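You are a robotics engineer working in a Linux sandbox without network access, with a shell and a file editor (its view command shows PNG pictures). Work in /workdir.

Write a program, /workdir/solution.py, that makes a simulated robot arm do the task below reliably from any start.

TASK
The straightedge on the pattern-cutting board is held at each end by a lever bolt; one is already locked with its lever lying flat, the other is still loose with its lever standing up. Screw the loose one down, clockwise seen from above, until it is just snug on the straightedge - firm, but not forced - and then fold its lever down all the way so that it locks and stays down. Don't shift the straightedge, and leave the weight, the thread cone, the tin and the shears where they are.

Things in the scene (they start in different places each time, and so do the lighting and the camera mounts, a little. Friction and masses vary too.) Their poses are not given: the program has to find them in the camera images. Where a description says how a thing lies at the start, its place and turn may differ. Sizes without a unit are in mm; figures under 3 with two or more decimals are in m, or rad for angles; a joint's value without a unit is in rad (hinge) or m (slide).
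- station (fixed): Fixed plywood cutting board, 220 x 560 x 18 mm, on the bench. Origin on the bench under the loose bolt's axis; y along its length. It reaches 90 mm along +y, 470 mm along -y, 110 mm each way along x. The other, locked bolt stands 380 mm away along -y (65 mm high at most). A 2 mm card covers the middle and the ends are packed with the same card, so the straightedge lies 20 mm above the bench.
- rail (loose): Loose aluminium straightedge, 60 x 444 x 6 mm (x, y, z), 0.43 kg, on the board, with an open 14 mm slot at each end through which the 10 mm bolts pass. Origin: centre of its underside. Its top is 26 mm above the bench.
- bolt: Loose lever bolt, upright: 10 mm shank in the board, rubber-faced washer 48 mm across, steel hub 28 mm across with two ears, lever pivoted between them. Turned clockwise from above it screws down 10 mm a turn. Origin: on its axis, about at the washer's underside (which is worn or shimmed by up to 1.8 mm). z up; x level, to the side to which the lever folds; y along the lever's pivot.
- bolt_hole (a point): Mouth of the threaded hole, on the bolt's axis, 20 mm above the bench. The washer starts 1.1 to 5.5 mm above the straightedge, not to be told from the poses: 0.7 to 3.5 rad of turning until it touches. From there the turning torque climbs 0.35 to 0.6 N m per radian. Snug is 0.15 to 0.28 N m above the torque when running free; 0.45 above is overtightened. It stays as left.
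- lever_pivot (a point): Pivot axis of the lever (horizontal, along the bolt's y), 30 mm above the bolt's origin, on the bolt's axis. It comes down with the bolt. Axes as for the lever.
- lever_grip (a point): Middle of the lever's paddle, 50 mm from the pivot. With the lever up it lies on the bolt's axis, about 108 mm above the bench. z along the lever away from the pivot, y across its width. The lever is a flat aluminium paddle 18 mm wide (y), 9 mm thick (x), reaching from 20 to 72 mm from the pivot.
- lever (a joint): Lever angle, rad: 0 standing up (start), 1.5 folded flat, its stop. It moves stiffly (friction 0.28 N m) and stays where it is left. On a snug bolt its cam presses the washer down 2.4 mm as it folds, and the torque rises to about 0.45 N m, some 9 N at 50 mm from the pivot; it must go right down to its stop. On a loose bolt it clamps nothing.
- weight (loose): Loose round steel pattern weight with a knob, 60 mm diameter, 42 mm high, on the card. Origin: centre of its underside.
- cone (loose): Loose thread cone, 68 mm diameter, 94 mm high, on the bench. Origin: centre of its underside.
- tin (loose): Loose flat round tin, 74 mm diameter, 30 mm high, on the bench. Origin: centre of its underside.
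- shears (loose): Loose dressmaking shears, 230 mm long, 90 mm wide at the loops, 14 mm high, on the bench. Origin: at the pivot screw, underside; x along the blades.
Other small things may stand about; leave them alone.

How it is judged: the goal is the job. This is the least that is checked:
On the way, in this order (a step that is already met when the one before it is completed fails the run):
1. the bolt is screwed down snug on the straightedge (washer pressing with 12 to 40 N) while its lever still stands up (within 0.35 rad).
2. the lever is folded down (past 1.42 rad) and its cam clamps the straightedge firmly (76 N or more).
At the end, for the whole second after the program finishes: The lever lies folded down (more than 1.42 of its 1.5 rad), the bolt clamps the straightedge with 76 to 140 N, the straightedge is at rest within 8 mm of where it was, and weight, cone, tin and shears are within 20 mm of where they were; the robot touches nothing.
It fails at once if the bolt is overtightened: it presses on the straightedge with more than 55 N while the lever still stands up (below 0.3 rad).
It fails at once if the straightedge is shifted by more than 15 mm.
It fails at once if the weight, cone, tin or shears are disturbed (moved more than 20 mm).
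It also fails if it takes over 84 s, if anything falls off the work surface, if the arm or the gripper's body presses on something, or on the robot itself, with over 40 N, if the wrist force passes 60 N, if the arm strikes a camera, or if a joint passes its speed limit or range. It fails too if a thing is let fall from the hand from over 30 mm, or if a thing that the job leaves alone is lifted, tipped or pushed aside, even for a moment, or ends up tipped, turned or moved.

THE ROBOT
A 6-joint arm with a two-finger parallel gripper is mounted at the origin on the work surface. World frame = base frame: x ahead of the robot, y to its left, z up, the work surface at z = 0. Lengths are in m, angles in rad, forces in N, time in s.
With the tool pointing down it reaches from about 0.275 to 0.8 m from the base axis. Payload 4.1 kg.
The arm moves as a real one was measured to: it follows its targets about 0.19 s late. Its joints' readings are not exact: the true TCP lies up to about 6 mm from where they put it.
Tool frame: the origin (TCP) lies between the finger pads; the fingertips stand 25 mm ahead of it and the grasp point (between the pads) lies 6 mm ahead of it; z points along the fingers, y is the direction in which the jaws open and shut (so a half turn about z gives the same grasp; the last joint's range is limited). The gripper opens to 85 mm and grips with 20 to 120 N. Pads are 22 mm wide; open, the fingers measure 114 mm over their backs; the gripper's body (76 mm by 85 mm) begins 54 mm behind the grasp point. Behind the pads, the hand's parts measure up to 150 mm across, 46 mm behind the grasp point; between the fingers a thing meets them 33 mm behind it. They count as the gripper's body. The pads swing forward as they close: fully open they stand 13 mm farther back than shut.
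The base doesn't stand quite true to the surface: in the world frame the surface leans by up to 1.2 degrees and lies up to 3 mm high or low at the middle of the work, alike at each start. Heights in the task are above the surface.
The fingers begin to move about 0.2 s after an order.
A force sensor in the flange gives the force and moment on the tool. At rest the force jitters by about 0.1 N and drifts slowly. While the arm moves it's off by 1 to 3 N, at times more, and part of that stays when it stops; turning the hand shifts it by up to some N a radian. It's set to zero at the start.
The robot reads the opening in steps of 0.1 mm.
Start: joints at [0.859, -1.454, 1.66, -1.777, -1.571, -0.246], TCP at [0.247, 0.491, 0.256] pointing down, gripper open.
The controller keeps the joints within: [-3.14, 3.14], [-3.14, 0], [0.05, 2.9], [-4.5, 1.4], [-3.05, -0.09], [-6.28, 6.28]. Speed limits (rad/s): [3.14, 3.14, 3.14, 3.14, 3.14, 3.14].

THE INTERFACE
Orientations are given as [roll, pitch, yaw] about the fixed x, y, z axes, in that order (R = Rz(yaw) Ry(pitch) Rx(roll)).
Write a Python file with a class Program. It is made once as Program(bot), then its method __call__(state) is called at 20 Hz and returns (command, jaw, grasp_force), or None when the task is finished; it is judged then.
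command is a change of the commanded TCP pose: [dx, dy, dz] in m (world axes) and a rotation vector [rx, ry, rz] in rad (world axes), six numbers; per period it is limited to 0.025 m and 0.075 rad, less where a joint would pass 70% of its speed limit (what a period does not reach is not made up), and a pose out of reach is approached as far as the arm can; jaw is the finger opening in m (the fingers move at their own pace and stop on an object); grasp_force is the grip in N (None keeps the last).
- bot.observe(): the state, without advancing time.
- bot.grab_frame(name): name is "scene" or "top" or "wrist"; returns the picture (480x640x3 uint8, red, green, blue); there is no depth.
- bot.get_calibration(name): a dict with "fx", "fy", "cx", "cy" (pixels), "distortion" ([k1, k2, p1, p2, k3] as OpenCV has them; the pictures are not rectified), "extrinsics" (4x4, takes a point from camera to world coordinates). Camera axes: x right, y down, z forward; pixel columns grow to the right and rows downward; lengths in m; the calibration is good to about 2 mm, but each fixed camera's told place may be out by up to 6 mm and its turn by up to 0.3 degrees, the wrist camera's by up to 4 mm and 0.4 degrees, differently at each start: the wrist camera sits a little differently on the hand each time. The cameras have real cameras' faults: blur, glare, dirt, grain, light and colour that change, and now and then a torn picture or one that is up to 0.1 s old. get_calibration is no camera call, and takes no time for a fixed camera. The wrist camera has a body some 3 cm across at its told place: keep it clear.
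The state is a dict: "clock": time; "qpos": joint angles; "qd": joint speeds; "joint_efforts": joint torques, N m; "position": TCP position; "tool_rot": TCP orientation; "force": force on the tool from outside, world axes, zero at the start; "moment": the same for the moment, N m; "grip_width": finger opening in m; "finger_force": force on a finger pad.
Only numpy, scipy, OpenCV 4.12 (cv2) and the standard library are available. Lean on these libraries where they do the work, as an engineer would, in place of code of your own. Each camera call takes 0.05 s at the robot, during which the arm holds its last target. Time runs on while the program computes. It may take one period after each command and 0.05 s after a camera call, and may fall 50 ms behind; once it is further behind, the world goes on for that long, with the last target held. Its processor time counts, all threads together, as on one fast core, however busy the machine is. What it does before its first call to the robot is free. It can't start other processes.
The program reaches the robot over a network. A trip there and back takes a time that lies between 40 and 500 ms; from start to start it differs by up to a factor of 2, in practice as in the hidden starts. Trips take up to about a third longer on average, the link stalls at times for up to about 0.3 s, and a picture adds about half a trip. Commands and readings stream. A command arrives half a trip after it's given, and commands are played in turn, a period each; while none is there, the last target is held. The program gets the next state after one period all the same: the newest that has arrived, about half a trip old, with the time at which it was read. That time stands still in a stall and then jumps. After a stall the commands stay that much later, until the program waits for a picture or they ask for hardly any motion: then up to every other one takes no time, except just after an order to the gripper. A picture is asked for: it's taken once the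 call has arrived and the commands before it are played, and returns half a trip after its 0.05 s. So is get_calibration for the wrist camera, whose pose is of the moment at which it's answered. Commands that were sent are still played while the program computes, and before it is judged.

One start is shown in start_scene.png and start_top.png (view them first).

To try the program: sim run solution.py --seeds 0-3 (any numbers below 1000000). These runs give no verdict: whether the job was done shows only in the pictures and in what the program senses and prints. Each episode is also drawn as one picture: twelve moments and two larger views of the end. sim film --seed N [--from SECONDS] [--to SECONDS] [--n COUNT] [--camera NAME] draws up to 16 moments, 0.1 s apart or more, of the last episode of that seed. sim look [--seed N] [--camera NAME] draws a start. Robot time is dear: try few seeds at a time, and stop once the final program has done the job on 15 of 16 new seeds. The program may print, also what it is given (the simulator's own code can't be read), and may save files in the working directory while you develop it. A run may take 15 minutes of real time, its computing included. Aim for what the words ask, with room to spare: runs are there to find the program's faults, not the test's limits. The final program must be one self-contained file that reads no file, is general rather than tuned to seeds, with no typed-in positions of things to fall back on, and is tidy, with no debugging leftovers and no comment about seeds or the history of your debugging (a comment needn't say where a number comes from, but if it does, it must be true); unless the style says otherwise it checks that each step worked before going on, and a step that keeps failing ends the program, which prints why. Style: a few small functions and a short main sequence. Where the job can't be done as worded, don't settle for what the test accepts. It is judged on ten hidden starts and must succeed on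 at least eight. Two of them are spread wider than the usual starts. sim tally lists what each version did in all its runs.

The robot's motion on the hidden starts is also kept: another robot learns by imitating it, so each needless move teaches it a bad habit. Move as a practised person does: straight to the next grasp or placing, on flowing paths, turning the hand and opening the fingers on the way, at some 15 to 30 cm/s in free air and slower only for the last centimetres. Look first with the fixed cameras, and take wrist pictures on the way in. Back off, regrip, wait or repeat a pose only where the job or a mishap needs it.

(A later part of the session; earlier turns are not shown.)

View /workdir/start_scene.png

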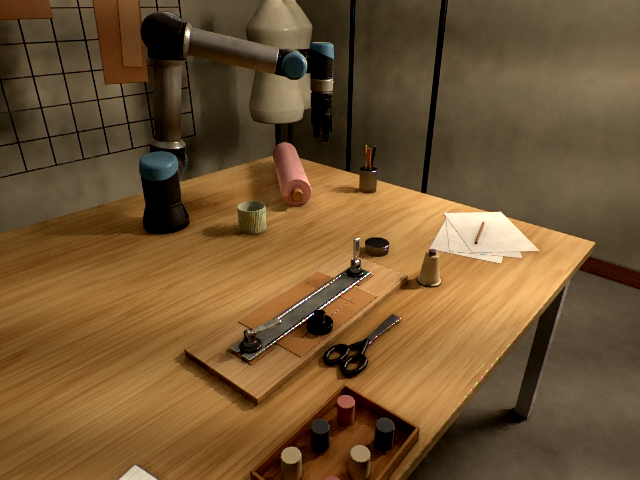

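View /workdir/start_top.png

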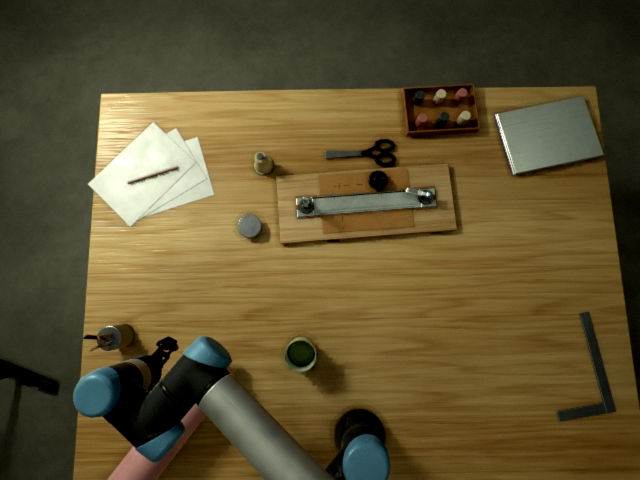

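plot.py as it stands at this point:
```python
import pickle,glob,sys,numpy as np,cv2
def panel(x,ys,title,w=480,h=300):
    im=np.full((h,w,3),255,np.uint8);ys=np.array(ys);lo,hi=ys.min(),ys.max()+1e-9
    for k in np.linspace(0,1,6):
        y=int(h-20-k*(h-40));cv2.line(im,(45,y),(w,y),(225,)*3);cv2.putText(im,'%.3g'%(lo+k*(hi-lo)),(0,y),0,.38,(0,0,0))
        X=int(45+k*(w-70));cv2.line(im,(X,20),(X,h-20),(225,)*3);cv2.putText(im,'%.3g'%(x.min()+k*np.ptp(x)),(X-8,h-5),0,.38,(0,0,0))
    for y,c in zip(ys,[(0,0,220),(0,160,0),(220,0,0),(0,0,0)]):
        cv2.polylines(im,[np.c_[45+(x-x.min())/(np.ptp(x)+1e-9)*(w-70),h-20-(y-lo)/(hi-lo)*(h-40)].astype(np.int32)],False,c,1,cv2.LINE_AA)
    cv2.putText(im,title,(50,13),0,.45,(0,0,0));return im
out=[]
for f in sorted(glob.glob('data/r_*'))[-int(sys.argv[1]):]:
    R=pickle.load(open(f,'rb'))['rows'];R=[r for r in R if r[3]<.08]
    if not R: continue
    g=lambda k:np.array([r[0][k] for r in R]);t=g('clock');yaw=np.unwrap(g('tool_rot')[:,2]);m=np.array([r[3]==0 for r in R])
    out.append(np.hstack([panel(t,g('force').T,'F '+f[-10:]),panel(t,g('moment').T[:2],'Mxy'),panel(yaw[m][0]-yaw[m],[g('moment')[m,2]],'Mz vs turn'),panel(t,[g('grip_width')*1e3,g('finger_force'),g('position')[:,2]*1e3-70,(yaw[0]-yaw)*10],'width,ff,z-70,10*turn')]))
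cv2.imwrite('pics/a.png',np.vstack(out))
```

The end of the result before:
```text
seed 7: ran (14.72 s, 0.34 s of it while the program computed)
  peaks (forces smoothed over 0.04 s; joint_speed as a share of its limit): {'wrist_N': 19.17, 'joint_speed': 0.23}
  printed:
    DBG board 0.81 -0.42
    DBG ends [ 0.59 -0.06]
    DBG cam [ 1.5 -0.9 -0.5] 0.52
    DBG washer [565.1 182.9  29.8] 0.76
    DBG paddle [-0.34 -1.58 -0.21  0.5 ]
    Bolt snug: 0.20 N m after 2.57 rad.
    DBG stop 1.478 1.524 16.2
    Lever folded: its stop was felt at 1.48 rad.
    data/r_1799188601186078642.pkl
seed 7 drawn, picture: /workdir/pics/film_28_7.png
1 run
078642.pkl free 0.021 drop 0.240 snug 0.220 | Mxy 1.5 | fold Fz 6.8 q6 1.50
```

```bash
cd /workdir; sim run solution.py --seeds 100-107 | sed 's/(forces smoothed.*limit)//' | tee f1.txt; cat > ends.py <<'E'
import re,sys,cv2,numpy as np
F=re.findall(r'/workdir/pics/\S+png',open(sys.argv[1]).read())
I=[cv2.resize(cv2.imread(f)[675:],None,fx=.8,fy=.8,interpolation=cv2.INTER_AREA) for f in F]
cv2.imwrite('pics/a.png',np.vstack([np.hstack(I[i:i+2]) for i in range(0,len(I),2)]))
E
python ends.py f1.txt
```

View /workdir/pics/a.png

```text
seed 100: ran (15.62 s, 0.38 s of it while the program computed)
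  peaks : {'wrist_N': 22.4, 'joint_speed': 0.33}
  printed:
    Bolt snug: 0.20 N m after 2.63 rad.
    Lever folded: its stop was felt at 1.52 rad.
seed 101: ran (16.54 s, 0.37 s of it while the program computed)
  peaks : {'wrist_N': 23.09, 'joint_speed': 0.29}
  printed:
    Bolt snug: 0.21 N m after 2.55 rad.
    Lever folded: its stop was felt at 1.54 rad.
seed 102: ran (13.57 s, 0.38 s of it while the program computed)
  peaks : {'wrist_N': 23.13, 'joint_speed': 0.38}
  printed:
    Bolt snug: 0.20 N m after 1.46 rad.
    Lever folded: its stop was felt at 1.50 rad.
seed 103: ran (12.8 s, 0.38 s of it while the program computed)
  peaks : {'wrist_N': 22.1, 'joint_speed': 0.43}
  printed:
    Bolt snug: 0.20 N m after 1.67 rad.
    Lever folded: its stop was felt at 1.51 rad.
seed 104: ran (12.47 s, 0.38 s of it while the program computed)
  peaks : {'wrist_N': 18.44, 'joint_speed': 0.29}
  printed:
    Bolt snug: 0.20 N m after 1.64 rad.
    Lever folded: its stop was felt at 1.46 rad.
seed 105: ran (16.87 s, 0.39 s of it while the program computed)
  peaks : {'wrist_N': 25.23, 'joint_speed': 0.31}
  printed:
    Bolt snug: 0.20 N m after 2.92 rad.
    Lever folded: its stop was felt at 1.51 rad.
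seed 106: ran (16.05 s, 0.38 s of it while the program computed)
  peaks : {'wrist_N': 27.08, 'joint_speed': 0.39}
  printed:
    Bolt snug: 0.21 N m after 3.05 rad.
    Lever folded: its stop was felt at 1.54 rad.
seed 107: ran (16.07 s, 0.38 s of it while the program computed)
  peaks : {'wrist_N': 23.42, 'joint_speed': 0.29}
  printed:
    Bolt snug: 0.20 N m after 3.05 rad.
    Lever folded: its stop was felt at 1.51 rad.
seed 100 drawn, picture: /workdir/pics/film_36_100.png
seed 101 drawn, picture: /workdir/pics/film_36_101.png
seed 102 drawn, picture: /workdir/pics/film_36_102.png
seed 103 drawn, picture: /workdir/pics/film_36_103.png
seed 104 drawn, picture: /workdir/pics/film_36_104.png
seed 105 drawn, picture: /workdir/pics/film_36_105.png
seed 106 drawn, picture: /workdir/pics/film_36_106.png
seed 107 drawn, picture: /workdir/pics/film_36_107.png
8 run
```

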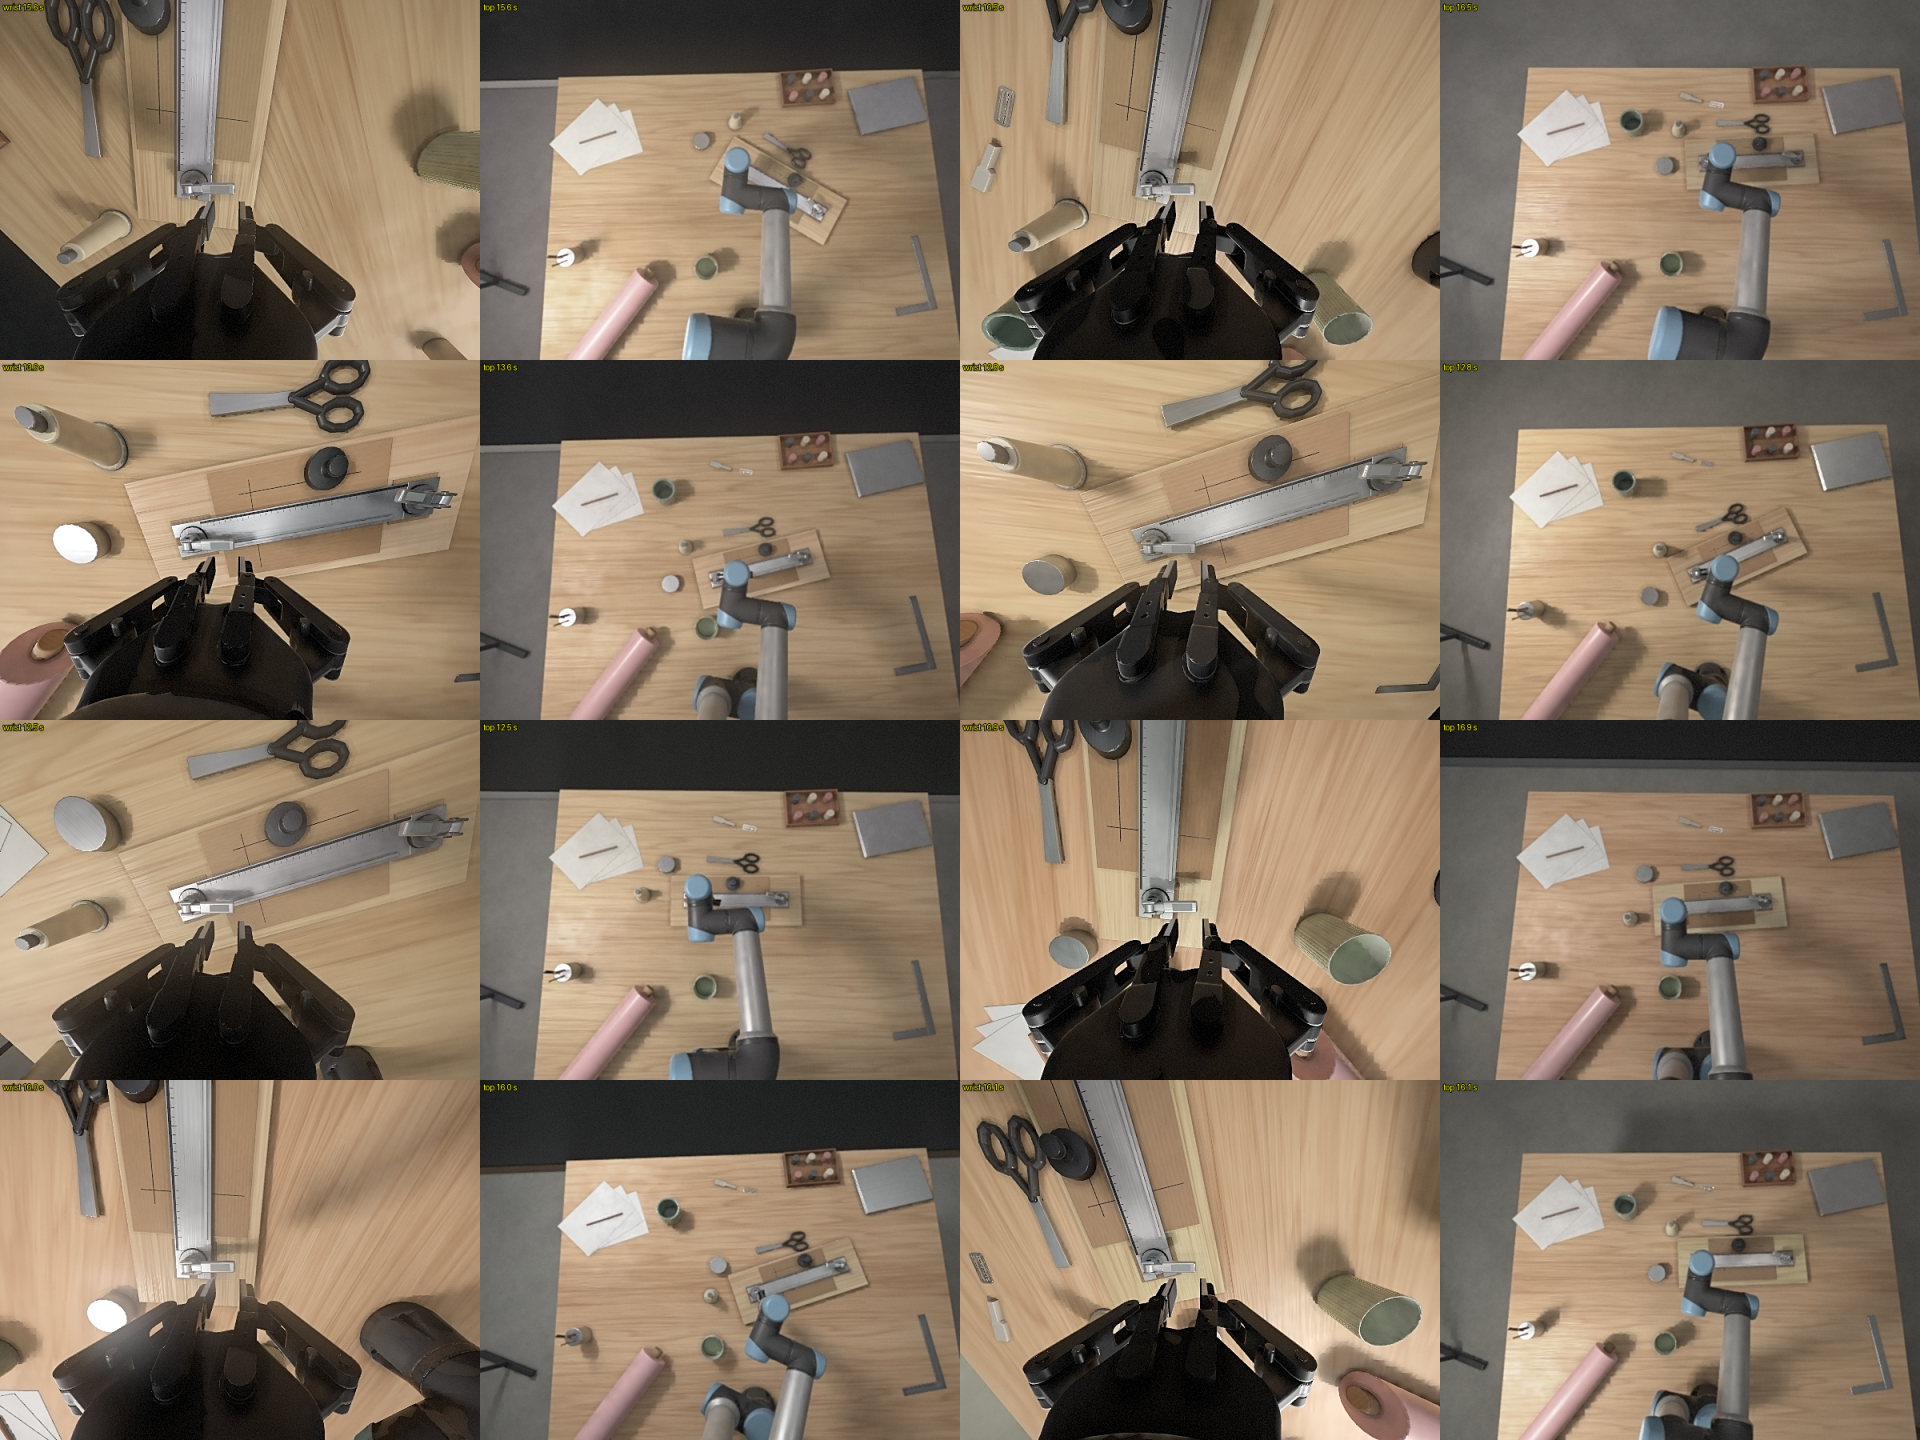

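```bash
cd /workdir; sim run solution.py --seeds 108-115 | sed 's/(forces smoothed.*limit)//' | tee f2.txt | grep -v drawn; python ends.py f2.txt; sim tally; cat solution.py
```

View /workdir/pics/a.png

```text
seed 108: ran (14.15 s, 0.41 s of it while the program computed)
  peaks : {'wrist_N': 20.3, 'joint_speed': 0.3}
  printed:
    Bolt snug: 0.20 N m after 2.54 rad.
    Lever folded: its stop was felt at 1.49 rad.
seed 109: ran (14.46 s, 0.38 s of it while the program computed)
  peaks : {'wrist_N': 17.35, 'joint_speed': 0.24}
  printed:
    Bolt snug: 0.20 N m after 2.04 rad.
    Lever folded: its stop was felt at 1.49 rad.
seed 110: ran (15.45 s, 0.39 s of it while the program computed)
  peaks : {'wrist_N': 18.3, 'joint_speed': 0.23}
  printed:
    Bolt snug: 0.20 N m after 2.56 rad.
    Lever folded: its stop was felt at 1.50 rad.
seed 111: ran (13.95 s, 0.37 s of it while the program computed)
  peaks : {'wrist_N': 20.56, 'joint_speed': 0.33}
  printed:
    Bolt snug: 0.20 N m after 1.73 rad.
    Lever folded: its stop was felt at 1.49 rad.
seed 112: ran (13.89 s, 0.41 s of it while the program computed)
  peaks : {'wrist_N': 20.08, 'joint_speed': 0.24}
  printed:
    Bolt snug: 0.20 N m after 2.49 rad.
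    Lever folded: its stop was felt at 1.49 rad.
seed 113: ran (15.62 s, 0.39 s of it while the program computed)
  peaks : {'wrist_N': 19.64, 'joint_speed': 0.26}
  printed:
    Bolt snug: 0.21 N m after 2.50 rad.
    Lever folded: its stop was felt at 1.52 rad.
seed 114: ran (14.93 s, 0.38 s of it while the program computed)
  peaks : {'wrist_N': 20.26, 'joint_speed': 0.28}
  printed:
    Bolt snug: 0.20 N m after 2.57 rad.
    Lever folded: its stop was felt at 1.52 rad.
seed 115: ran (13.81 s, 0.42 s of it while the program computed)
  peaks : {'wrist_N': 18.85, 'joint_speed': 0.3}
  printed:
    Bolt snug: 0.20 N m after 1.46 rad.
    Lever folded: its stop was felt at 1.48 rad.
8 run
version 1, probe.py: 12 runs, on seeds 0-11; peak wrist force 0 N, highest fall 0 mm, largest shift of a thing to be left alone 0 mm
version 2, probe2.py: 2 runs, on seeds 0-1; peak wrist force 0 N, highest fall 0 mm, largest shift of a thing to be left alone 0 mm
version 3, dev.py: 4 runs, on seeds 0-3; peak wrist force 47 N, highest fall 0 mm, largest shift of a thing to be left alone 0 mm
version 4, dev.py: 4 runs, on seeds 2-5; peak wrist force 24 N, highest fall 0 mm, largest shift of a thing to be left alone 0 mm
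version 5, flip.py: 1 runs, on seeds 6; peak wrist force 30 N, highest fall 0 mm, largest shift of a thing to be left alone 0 mm
version 6, dev.py: 4 runs, on seeds 8-11; peak wrist force 25 N, highest fall 0 mm, largest shift of a thing to be left alone 0 mm
version 7, flip.py: 1 runs, on seeds 7; peak wrist force 19 N, highest fall 0 mm, largest shift of a thing to be left alone 0 mm
version 8, solution.py as it stands: 16 runs, on seeds 100-115; peak wrist force 27 N, highest fall 0 mm, largest shift of a thing to be left alone 0 mm
"""Screw the loose lever bolt down until it is snug, then fold its lever flat.

The fixed cameras find the board and a wrist picture finds the paddle. The hand
pinches the paddle's flat faces and turns it by feel, then eases open and
pushes the lever over with one fingertip.
"""
import cv2
import numpy as np
from scipy.optimize import minimize
from scipy.spatial.transform import Rotation

DT = 0.05
UP = np.array([0.0, 0.0, 1.0])

WASHER_HEIGHT = 0.030           # rim of the loose washer above the bench
PIVOT_HEIGHT = 0.029            # above the washer's rim
LEVER_LENGTH = 0.072
PADDLE_THICKNESS = 0.009
LEVER_STOP = 1.5
LEAD = 0.010 / (2 * np.pi)      # the screw's descent per radian
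SNUG_TORQUE = 0.215             # above running free
STEEPEST_CLIMB = 0.6            # N m per radian
MOST_TURN = 4.9

JAW_OPEN = 0.085
JAW_READY = 0.045
JAW_EASED = 0.026
FINGERTIP = 0.025               # ahead of the TCP, jaws nearly shut
GRIP_FORCE = 60.0
GRIP_RADIUS = 0.052             # from the pivot to the fingertips
STOP_FORCE = 16.0               # more than it takes to move the lever
LOOK_HEIGHT = 0.170
TRIES = 3


class Failure(Exception):
    """A step that did not work."""


# ---------------------------------------------------------------- vision

def rot_z(angle):
    return Rotation.from_rotvec(np.multiply.outer(angle, UP)).as_matrix()


def tool_pose(state):
    pose = np.eye(4)
    pose[:3, :3] = Rotation.from_euler("xyz", state["tool_rot"]).as_matrix()
    pose[:3, 3] = state["position"]
    return pose


def project(cal, points):
    """Pixels of world points, for an array of any shape."""
    pose = cal["extrinsics"]
    p = (points - pose[:3, 3]) @ pose[:3, :3]
    x, y = p[..., 0] / p[..., 2], p[..., 1] / p[..., 2]
    k1, k2, p1, p2, k3 = cal["distortion"]
    r = x * x + y * y
    gain = 1 + r * (k1 + r * (k2 + r * k3))
    u = x * gain + 2 * p1 * x * y + p2 * (r + 2 * x * x)
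    v = y * gain + 2 * p2 * x * y + p1 * (r + 2 * y * y)
    return np.stack([cal["fx"] * u + cal["cx"], cal["fy"] * v + cal["cy"]], -1)


def lookup(image, pixels):
    return cv2.remap(image, pixels.astype(np.float32), None, cv2.INTER_LINEAR,
                     borderMode=cv2.BORDER_REPLICATE)


def log_image(image):
    return np.log(cv2.GaussianBlur(image.astype(np.float32), (0, 0), 0.8) + 8)


def edge_field(image):
    """Edge directions as doubled-angle vectors, evened out for contrast."""
    image = log_image(image)
    gx, gy = cv2.Sobel(image, -1, 1, 0), cv2.Sobel(image, -1, 0, 1)
    xx, yy, xy = (cv2.transform(g, np.ones((1, 3))) for g in (gx * gx, gy * gy, gx * gy))
    power = xx + yy
    norm = power + 0.5 * cv2.blur(power, (31, 31)) + 2 * np.median(power[::4, ::4]) + 1e-3
    return cv2.GaussianBlur(np.dstack([(xx - yy) / norm, 2 * xy / norm]), (0, 0), 1.0)


def outline(polylines, step):
    """Evenly spaced points along polylines, and their tangents."""
    points, tangents = [], []
    for line in map(np.array, polylines):
        for a, b in zip(line, line[1:]):
            length = np.linalg.norm(b - a)
            n = round(length / step)
            points.append(a + np.outer((np.arange(n) + 0.5) / n, b - a))
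            tangents.append(np.tile((b - a) / length, (n, 1)))
    return np.vstack(points), np.vstack(tangents)


def edge_score(field, cal, points, tangents):
    """How well each of a batch of outlines lies on a picture's edges."""
    pixels = project(cal, points)
    dx, dy = np.moveaxis(project(cal, points + 1e-3 * tangents) - pixels, -1, 0)
    c, s = np.moveaxis(lookup(field, pixels), -1, 0)
    return ((c * (dy * dy - dx * dx) - 2 * s * dx * dy) / (dx * dx + dy * dy + 1e-12)).mean(-1)


def best_fit(score, spans, steps):
    """Maximise a batched score on a grid around zero, then refine."""
    steps = np.array(steps)
    axes = [np.arange(-span, span + step / 2, step) for span, step in zip(spans, steps)]
    grid = np.stack(np.meshgrid(*axes), -1).reshape(-1, len(axes))
    start = grid[np.argmax(score(grid))] / steps
    simplex = np.vstack([start, start + 0.5 * np.eye(len(axes))])
    fit = minimize(lambda q: -score((q * steps)[None])[0], start, method="Nelder-Mead",
                   options=dict(initial_simplex=simplex, xatol=0.05, fatol=1e-3, maxfev=120))
    return fit.x * steps, -fit.fun


def find_board(views):
    """Centre and yaw (up to a half turn) of the board, and the quality of the match."""
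    cell, half = 0.005, 62
    points, tangents = outline(
        [[(-x, -y, z), (x, -y, z), (x, y, z), (-x, y, z), (-x, -y, z)]
         for x, y, z in ((0.11, 0.28, 0.018), (0.03, 0.222, 0.026))], cell)
    x, y = np.meshgrid(np.arange(-0.1, 1.2, cell), np.arange(-0.8, 0.8, cell))
    plane = np.dstack([x, y, np.full_like(x, 0.022)]).astype(np.float32)
    plan = sum(edge_field(lookup(cv2.GaussianBlur(image, (0, 0), 0.7), project(cal, plane)))
               for image, cal in views)
    matches = []
    for yaw in np.radians(np.arange(-90, 90, 3)):
        col, row, _ = np.rint(rot_z(yaw) @ points.T / cell).astype(int) + half
        tx, ty, _ = rot_z(yaw) @ tangents.T
        template = np.zeros((2 * half + 1, 2 * half + 1, 2), np.float32)
        template[row, col] = np.c_[ty * ty - tx * tx, -2 * tx * ty]
        _, peak, _, (i, j) = cv2.minMaxLoc(cv2.matchTemplate(plan, template, cv2.TM_CCORR))
        matches.append((peak / len(points), yaw, x[0, i + half], y[j + half, 0], 0.0))
    quality, yaw, *centre = max(matches)
    return np.array(centre), yaw, quality


def find_loose_end(image, cal, centre, yaw):
    """Washer and board yaw for the end at which a lever stands, and how clear the choice is."""
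    sides, upward = outline([[(x, 0, 0.06), (x, 0, 0.128)] for x in (-0.009, 0.009)], 0.004)
    field, ends = edge_field(image), []
    for turn in (yaw, yaw - np.copysign(np.pi, yaw)):
        foot = centre + rot_z(turn) @ [0, 0.19, 0]
        sight = foot - cal["extrinsics"][:3, 3]
        facing = rot_z(np.arctan2(sight[0], -sight[1]))
        shifts = np.outer(np.linspace(-0.02, 0.02, 41), facing[:, 0])
        standing = edge_score(field, cal, foot + sides @ facing.T + shifts[:, None], upward).max()
        ends.append((standing, turn, foot + WASHER_HEIGHT * UP))
    (other, _, _), (standing, yaw, washer) = sorted(ends)
    return washer, yaw, standing - other


def correct_camera(field, cal, state):
    """Shift the wrist camera's told place until the pads appear where they are."""
    tool = tool_pose(state)[:3, :3]
    face, back = state["grip_width"] / 2, state["grip_width"] / 2 + 0.007
    points, tangents = outline(
        [[(0.011, s * back, -0.005), (0.011, s * back, 0.012), (0.011, s * face, 0.012),
          (-0.011, s * face, 0.012), (-0.011, s * face, -0.008)] for s in (-1, 1)], 0.002)
    points, tangents = points @ tool.T + state["position"], tangents @ tool.T
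    shift, quality = best_fit(lambda q: edge_score(field, cal, points - q[:, None], tangents),
                              [0.005, 0.005, 0.004], [0.001, 0.001, 0.002])
    pose = np.array(cal["extrinsics"])
    pose[:3, 3] += shift
    return dict(cal, extrinsics=pose), quality


def find_washer(image, cal, guess):
    """Centre of the washer's dark rim, and the quality of the fit."""
    grey = log_image(cv2.cvtColor(image, cv2.COLOR_RGB2GRAY))
    ring = rot_z(np.linspace(0, 2 * np.pi, 48, endpoint=False))[:, :, 0]

    def score(q):
        inner, rim, outer = (lookup(grey, project(cal, guess + q[:, None] + radius * ring))
                             for radius in (0.0216, 0.0236, 0.0256))
        return (np.tanh((inner - rim) / 0.2) + np.tanh((outer - rim) / 0.2)).mean(-1) / 2

    shift, quality = best_fit(score, [0.036, 0.036, 0], [0.0012, 0.0012, 0.004])
    # The rim's size gives its distance only roughly: meet the expected height halfway.
    sight = guess + shift - cal["extrinsics"][:3, 3]
    return guess + shift - sight / sight[2] * shift[2] / 2, quality


def find_paddle(field, cal, washer, yaw):
    """Top of the paddle and the yaw of its flat faces."""
    lines = [[(-0.003, -0.009, 0.098), (0.003, -0.009, 0.098)],
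             [(-0.009, 0.011, 0.036), (0.009, 0.011, 0.036)],
             [(-0.009, 0.0075, 0.036), (0.009, 0.0075, 0.036)]]
    lines += [[(x, 0.009, 0.050), (x, 0.009, 0.096), (x, -0.007, 0.096)] for x in (-0.0047, 0.0047)]
    points, tangents = outline(lines, 0.002)
    height = PIVOT_HEIGHT + LEVER_LENGTH

    def score(q):
        turn = rot_z(-yaw - q[:, 2])
        lean = q[:, None] * [1, 1, 0] * points[:, 2:] / height
        return (edge_score(field, cal, washer + points @ turn + lean, tangents @ turn)
                - 2000 * (q[:, :2] ** 2).sum(-1))

    (dx, dy, turn), quality = best_fit(score, [0.003, 0.003, 1.0], [0.001, 0.001, 0.1])
    if quality < 0.12:      # lost in glare: aim over the washer and let the pads square it up
        return washer + height * UP, yaw
    return washer + [dx, dy, height], yaw + turn


def find_lever(image, cal, state, washer, yaw):
    """The lever's pivot and yaw, from a wrist picture; or None."""
    field = edge_field(image)
    cal, pads_fit = correct_camera(field, cal, state)
    washer, washer_fit = find_washer(image, cal, washer)
    if min(pads_fit, washer_fit) < 0.3 or abs(washer[2] - WASHER_HEIGHT) > 0.01:
        return None
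    top, yaw = find_paddle(field, cal, washer, yaw)
    return top - LEVER_LENGTH * UP, yaw


# ---------------------------------------------------------------- motion

class Arm:
    """The newest state and the commanded pose of the downward-pointing hand."""

    def __init__(self, state):
        self.state = state
        self.position = np.array(state["position"])
        self.yaw = state["tool_rot"][2]
        self.jaw = JAW_OPEN

    def true_yaw(self):
        return self.yaw + (self.state["tool_rot"][2] - self.yaw + np.pi) % (2 * np.pi) - np.pi

    def step(self, position, yaw):
        command = np.r_[position - self.position, 0, 0, yaw - self.yaw]
        self.position, self.yaw = position, yaw
        return command, self.jaw, GRIP_FORCE

    def move(self, goal, yaw, speed):
        """Glide along a straight line, starting and ending at rest."""
        start, start_yaw = self.position, self.yaw
        duration = max(np.linalg.norm(goal - start) / speed, abs(yaw - start_yaw) / 0.9, 0.4)
        for t in np.linspace(0, 1, int(duration / DT) + 2)[1:]:
            s = t * t * (3 - 2 * t)
            yield self.step(start + s * (goal - start), start_yaw + s * (yaw - start_yaw))

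    def hold(self, seconds, until=lambda state: False):
        """Keep the pose; return whether the condition came true in time."""
        for _ in range(round(seconds / DT)):
            if until(self.state):
                return True
            yield self.step(self.position, self.yaw)
        return False


# ---------------------------------------------------------------- the job

def survey(bot):
    """Where the loose bolt is, roughly, from the fixed cameras."""
    for _ in range(TRIES):
        top, scene = ((bot.grab_frame(name), bot.get_calibration(name)) for name in ("top", "scene"))
        centre, yaw, quality = find_board([top, scene])
        washer, yaw, margin = find_loose_end(*scene, centre, yaw)
        if quality > 0.35 and margin > 0.15:
            return washer, yaw
    raise Failure("the fixed cameras do not show the board with a standing lever")


def sight_lever(bot, arm, wrist, washer, yaw):
    """The lever's pivot and yaw, seen from just above it."""
    for _ in range(TRIES):
        yield from arm.hold(0.4)        # the arm runs behind its targets
        image, state = bot.grab_frame("wrist"), bot.observe()
        if np.linalg.norm(state["position"] - arm.position) < 0.002:
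            cal = dict(wrist, extrinsics=tool_pose(state) @ wrist["mount"])
            lever = find_lever(image, cal, state, washer, yaw)
            if lever is not None:
                return lever
    raise Failure("the wrist camera does not show the standing lever")


def grasp_paddle(bot, arm, washer, board_yaw):
    """Come down over the lever and pinch the flat faces of its paddle."""
    wrist = dict(bot.get_calibration("wrist"))
    wrist["mount"] = np.linalg.inv(tool_pose(arm.state)) @ wrist["extrinsics"]
    for _ in range(TRIES):
        yield from arm.move(np.r_[washer[:2], LOOK_HEIGHT], board_yaw + np.pi / 2, 0.22)
        pivot, yaw = yield from sight_lever(bot, arm, wrist, washer, board_yaw)
        arm.jaw = JAW_READY
        yield from arm.move(pivot + (GRIP_RADIUS + FINGERTIP) * UP, yaw + np.pi / 2, 0.08)
        arm.jaw = 0.0
        if (yield from arm.hold(2.5, until=holds_paddle)):
            return
        arm.jaw = JAW_OPEN
        yield from arm.hold(2.5, until=lambda state: state["grip_width"] > JAW_READY)
    raise Failure("the fingers do not close flat on the paddle")


def holds_paddle(state):
    return abs(state["grip_width"] - PADDLE_THICKNESS) < 0.003 and state["finger_force"] > GRIP_FORCE / 2


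def seating_torque(samples):
    """Torque above running free, from (turn, torque) samples.

    The reading drifts as the hand turns, so the recent samples are fitted with
    a gentle slope plus a steep ramp that starts where the washer touches.
    """
    turn, torque = np.transpose(samples)
    recent = turn > max(0.08, turn[-1] - 1.3)
    if recent.sum() < 6:
        return 0.0
    turn, torque = turn[recent] - turn[-1], torque[recent]
    # Two extra equations pull the fit toward no drift and a middling climb.
    prior, readings = [[0, 0.5, 0], [0, 0, 0.1]], np.r_[torque, 0.0, 0.1 * 0.475]
    fits = []
    for seated in np.arange(0, min(0.9, -0.8 * turn[0]) + 0.01, 0.02):
        basis = np.c_[np.ones_like(turn), turn, np.maximum(turn + seated, 0)]
        (_, _, climb), misfit, *_ = np.linalg.lstsq(np.vstack([basis, prior]), readings, rcond=None)
        fits.append((misfit.sum(), climb * seated))
    return max(min(fits)[1], 0.0)


def screw_down(arm):
    """Turn clockwise until snug.

    The target never leads the last reading by more than the stiffest washer
    allows, so a slow or stalled link cannot overtighten the bolt.
    """
    start, deadline = arm.yaw, arm.state["clock"] + 35
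    samples, speed = {}, 0.0
    while arm.state["clock"] < deadline and start - arm.yaw < MOST_TURN:
        state = arm.state
        if not holds_paddle(state):
            raise Failure("the paddle slipped from the fingers")
        samples[state["clock"]] = (start - arm.true_yaw(), state["moment"][2])
        missing = SNUG_TORQUE - seating_torque(list(samples.values()))
        if missing < 0.012:
            print(f"Bolt snug: {SNUG_TORQUE - missing:.2f} N m after {start - arm.yaw:.2f} rad.")
            return
        room = missing / STEEPEST_CLIMB - (arm.true_yaw() - arm.yaw)
        speed = np.clip(4 * room, 0, min(speed + 0.15, 0.8))
        # Give way to side loads, which the moment shows with less drift than the force.
        give = state["position"] + 1e-4 * np.cross(UP, state["moment"]) - arm.position
        velocity = np.r_[4 * give[:2], -LEAD * speed]
        yield arm.step(arm.position + velocity * DT, arm.yaw - speed * DT)
    raise Failure("the bolt does not come snug")


def push_lever(arm, pivot, side):
    """Push the paddle over with the trailing fingertip; return the angle at which it resists."""
    centre = pivot + FINGERTIP * UP + JAW_EASED / 2 * side
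    radius = np.hypot(GRIP_RADIUS, PADDLE_THICKNESS / 2)
    behind = np.arctan2(PADDLE_THICKNESS / 2, GRIP_RADIUS)

    def lever_angle(position):
        return np.arctan2((position - centre) @ side, (position - centre) @ UP) + behind

    angle, speed = lever_angle(arm.position), 0.0
    unloaded, deadline = arm.state["force"], arm.state["clock"] + 15
    while arm.state["clock"] < deadline and angle < LEVER_STOP + 0.25:
        reached = lever_angle(arm.state["position"])
        load = (arm.state["force"] - unloaded) @ (np.sin(reached) * UP - np.cos(reached) * side)
        if load > STOP_FORCE and arm.state["finger_force"] > 0.4 * STOP_FORCE:
            return reached
        # The target leads by little until the lever gives, and again near its stop.
        limit = min(0.16 + 3 * max(reached, 0), max(LEVER_STOP - 0.04, reached + 0.055))
        speed = np.clip(5 * (limit - angle), 0, min(speed + 0.2, 1.2))
        angle += speed * DT
        yield arm.step(centre + radius * (np.sin(angle - behind) * side + np.cos(angle - behind) * UP), arm.yaw)
    raise Failure("the lever's stop was not felt")


def fold_lever(arm):
    """Ease the grip and fold the lever to its stop, to whichever side it gives."""
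    upright = arm.position
    pivot = upright - (GRIP_RADIUS + FINGERTIP) * UP
    arm.jaw = JAW_EASED
    if not (yield from arm.hold(2.5, until=lambda state: state["grip_width"] > 0.015)):
        raise Failure("the fingers do not let go of the paddle")
    for sign in (-1, 1):
        angle = yield from push_lever(arm, pivot, sign * rot_z(arm.yaw)[:, 1])
        if angle > LEVER_STOP - 0.15:
            print(f"Lever folded: its stop was felt at {angle:.2f} rad.")
            return
        if angle > 0.35:
            raise Failure(f"the lever jams at {angle:.2f} rad")
        yield from arm.move(upright, arm.yaw, 0.05)
        yield from arm.hold(2.0, until=lambda state: np.linalg.norm(state["position"] - upright) < 0.003)
    raise Failure("the lever folds to neither side")


def job(bot, arm):
    try:
        washer, yaw = survey(bot)
        yield from grasp_paddle(bot, arm, washer, yaw)
        yield from screw_down(arm)
        yield from fold_lever(arm)
    except Failure as failure:
        print(f"Stopped: {failure}.")
        arm.jaw = max(arm.jaw, JAW_EASED)
        yield from arm.hold(0.5)
    if arm.position[2] < LOOK_HEIGHT:
        yield from arm.move(arm.position + 0.06 * UP, arm.yaw, 0.15)


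class Program:
    def __init__(self, bot):
        self.arm = Arm(bot.observe())
        self.steps = job(bot, self.arm)

    def __call__(self, state):
        self.arm.state = state
        return next(self.steps, None)
```

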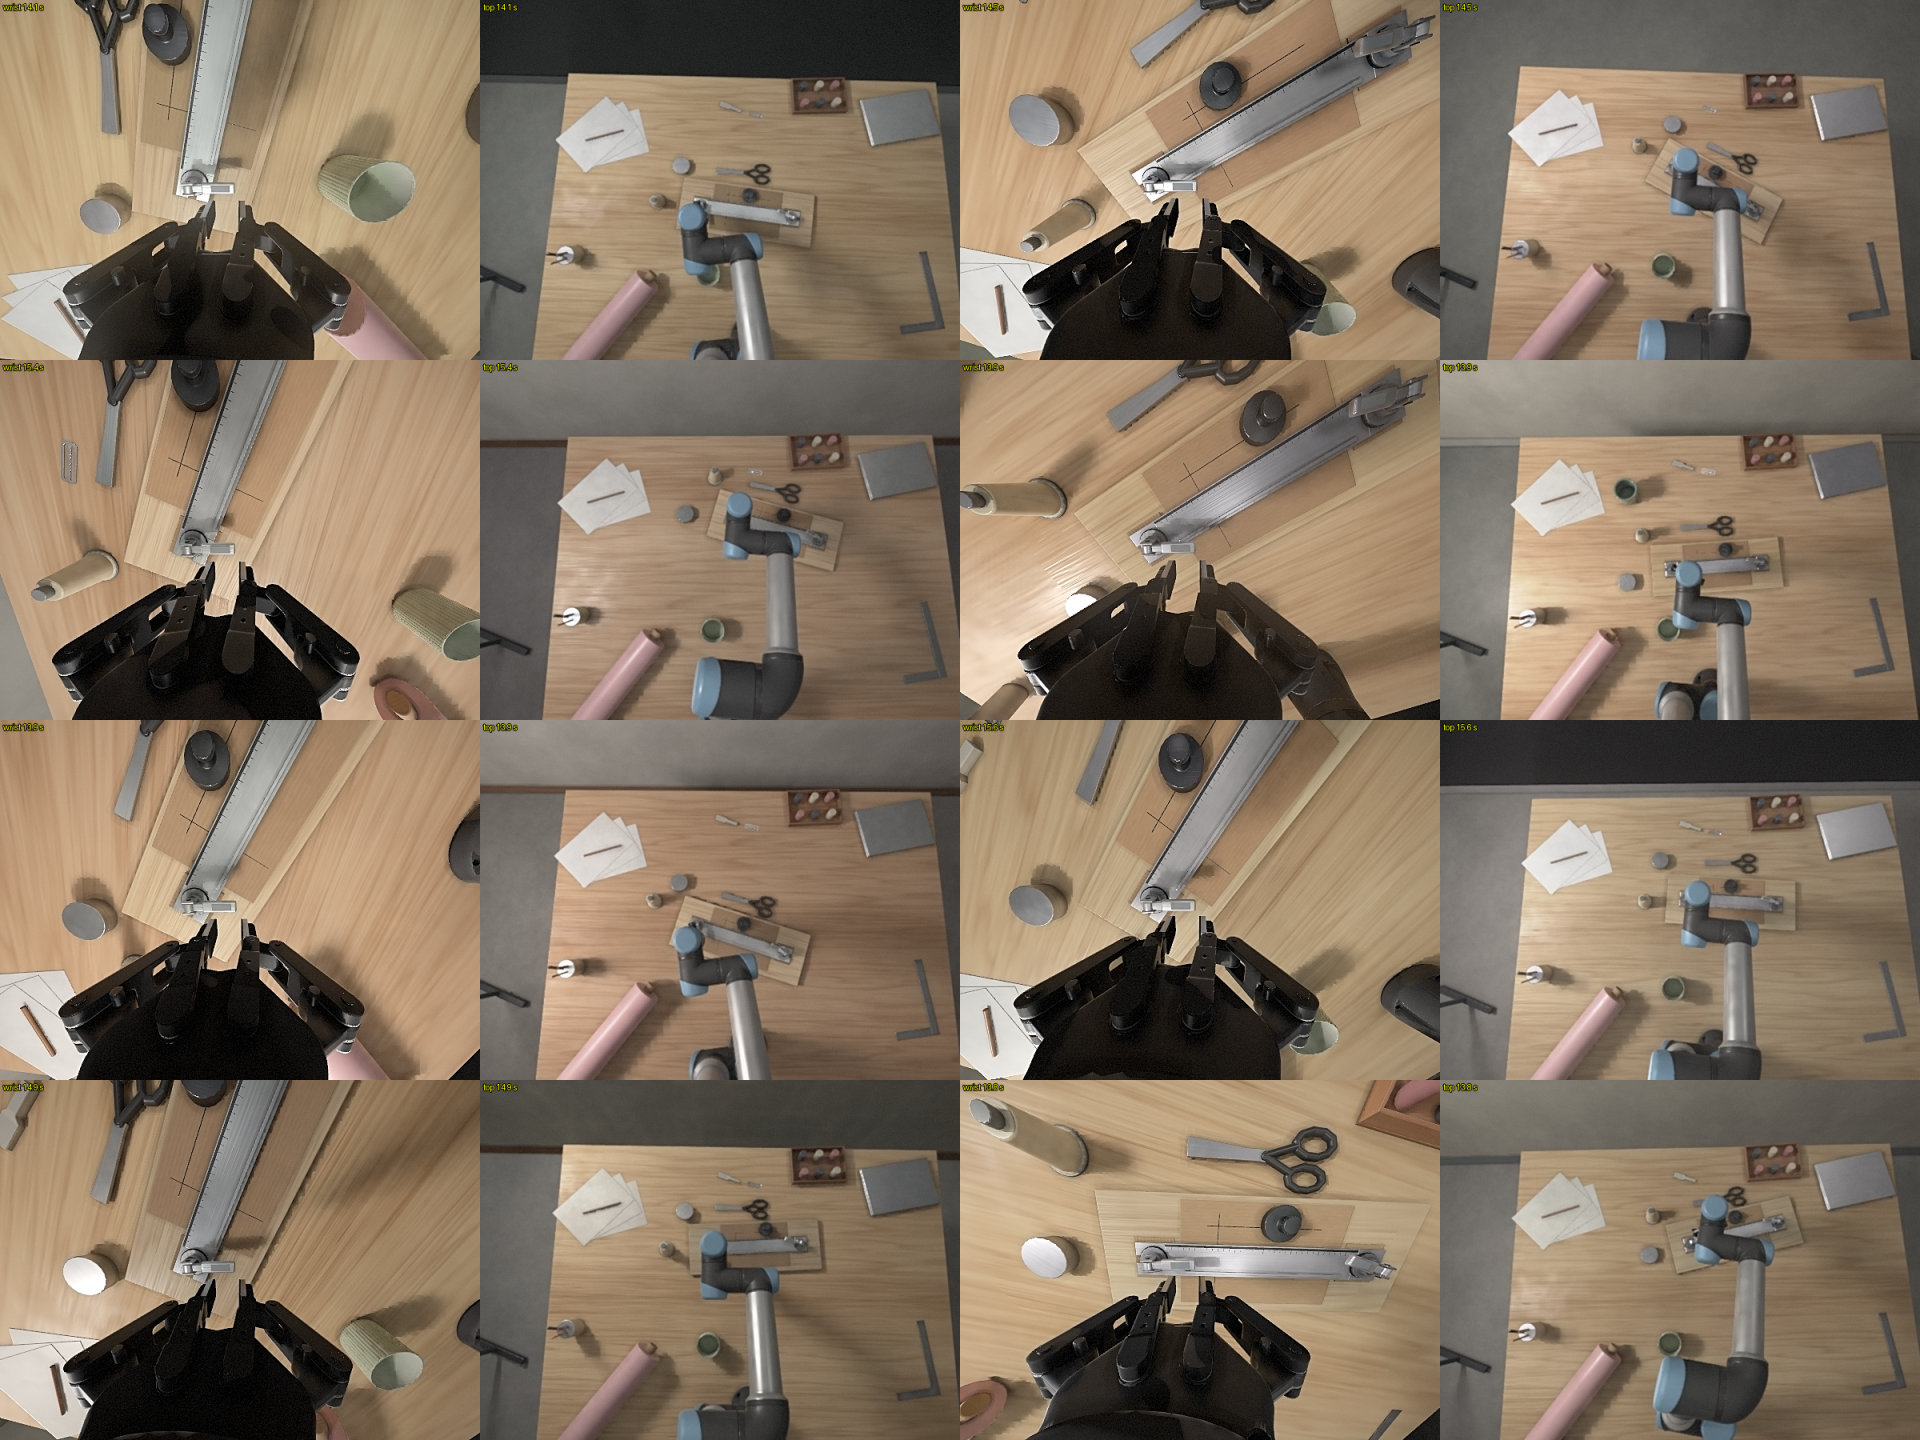

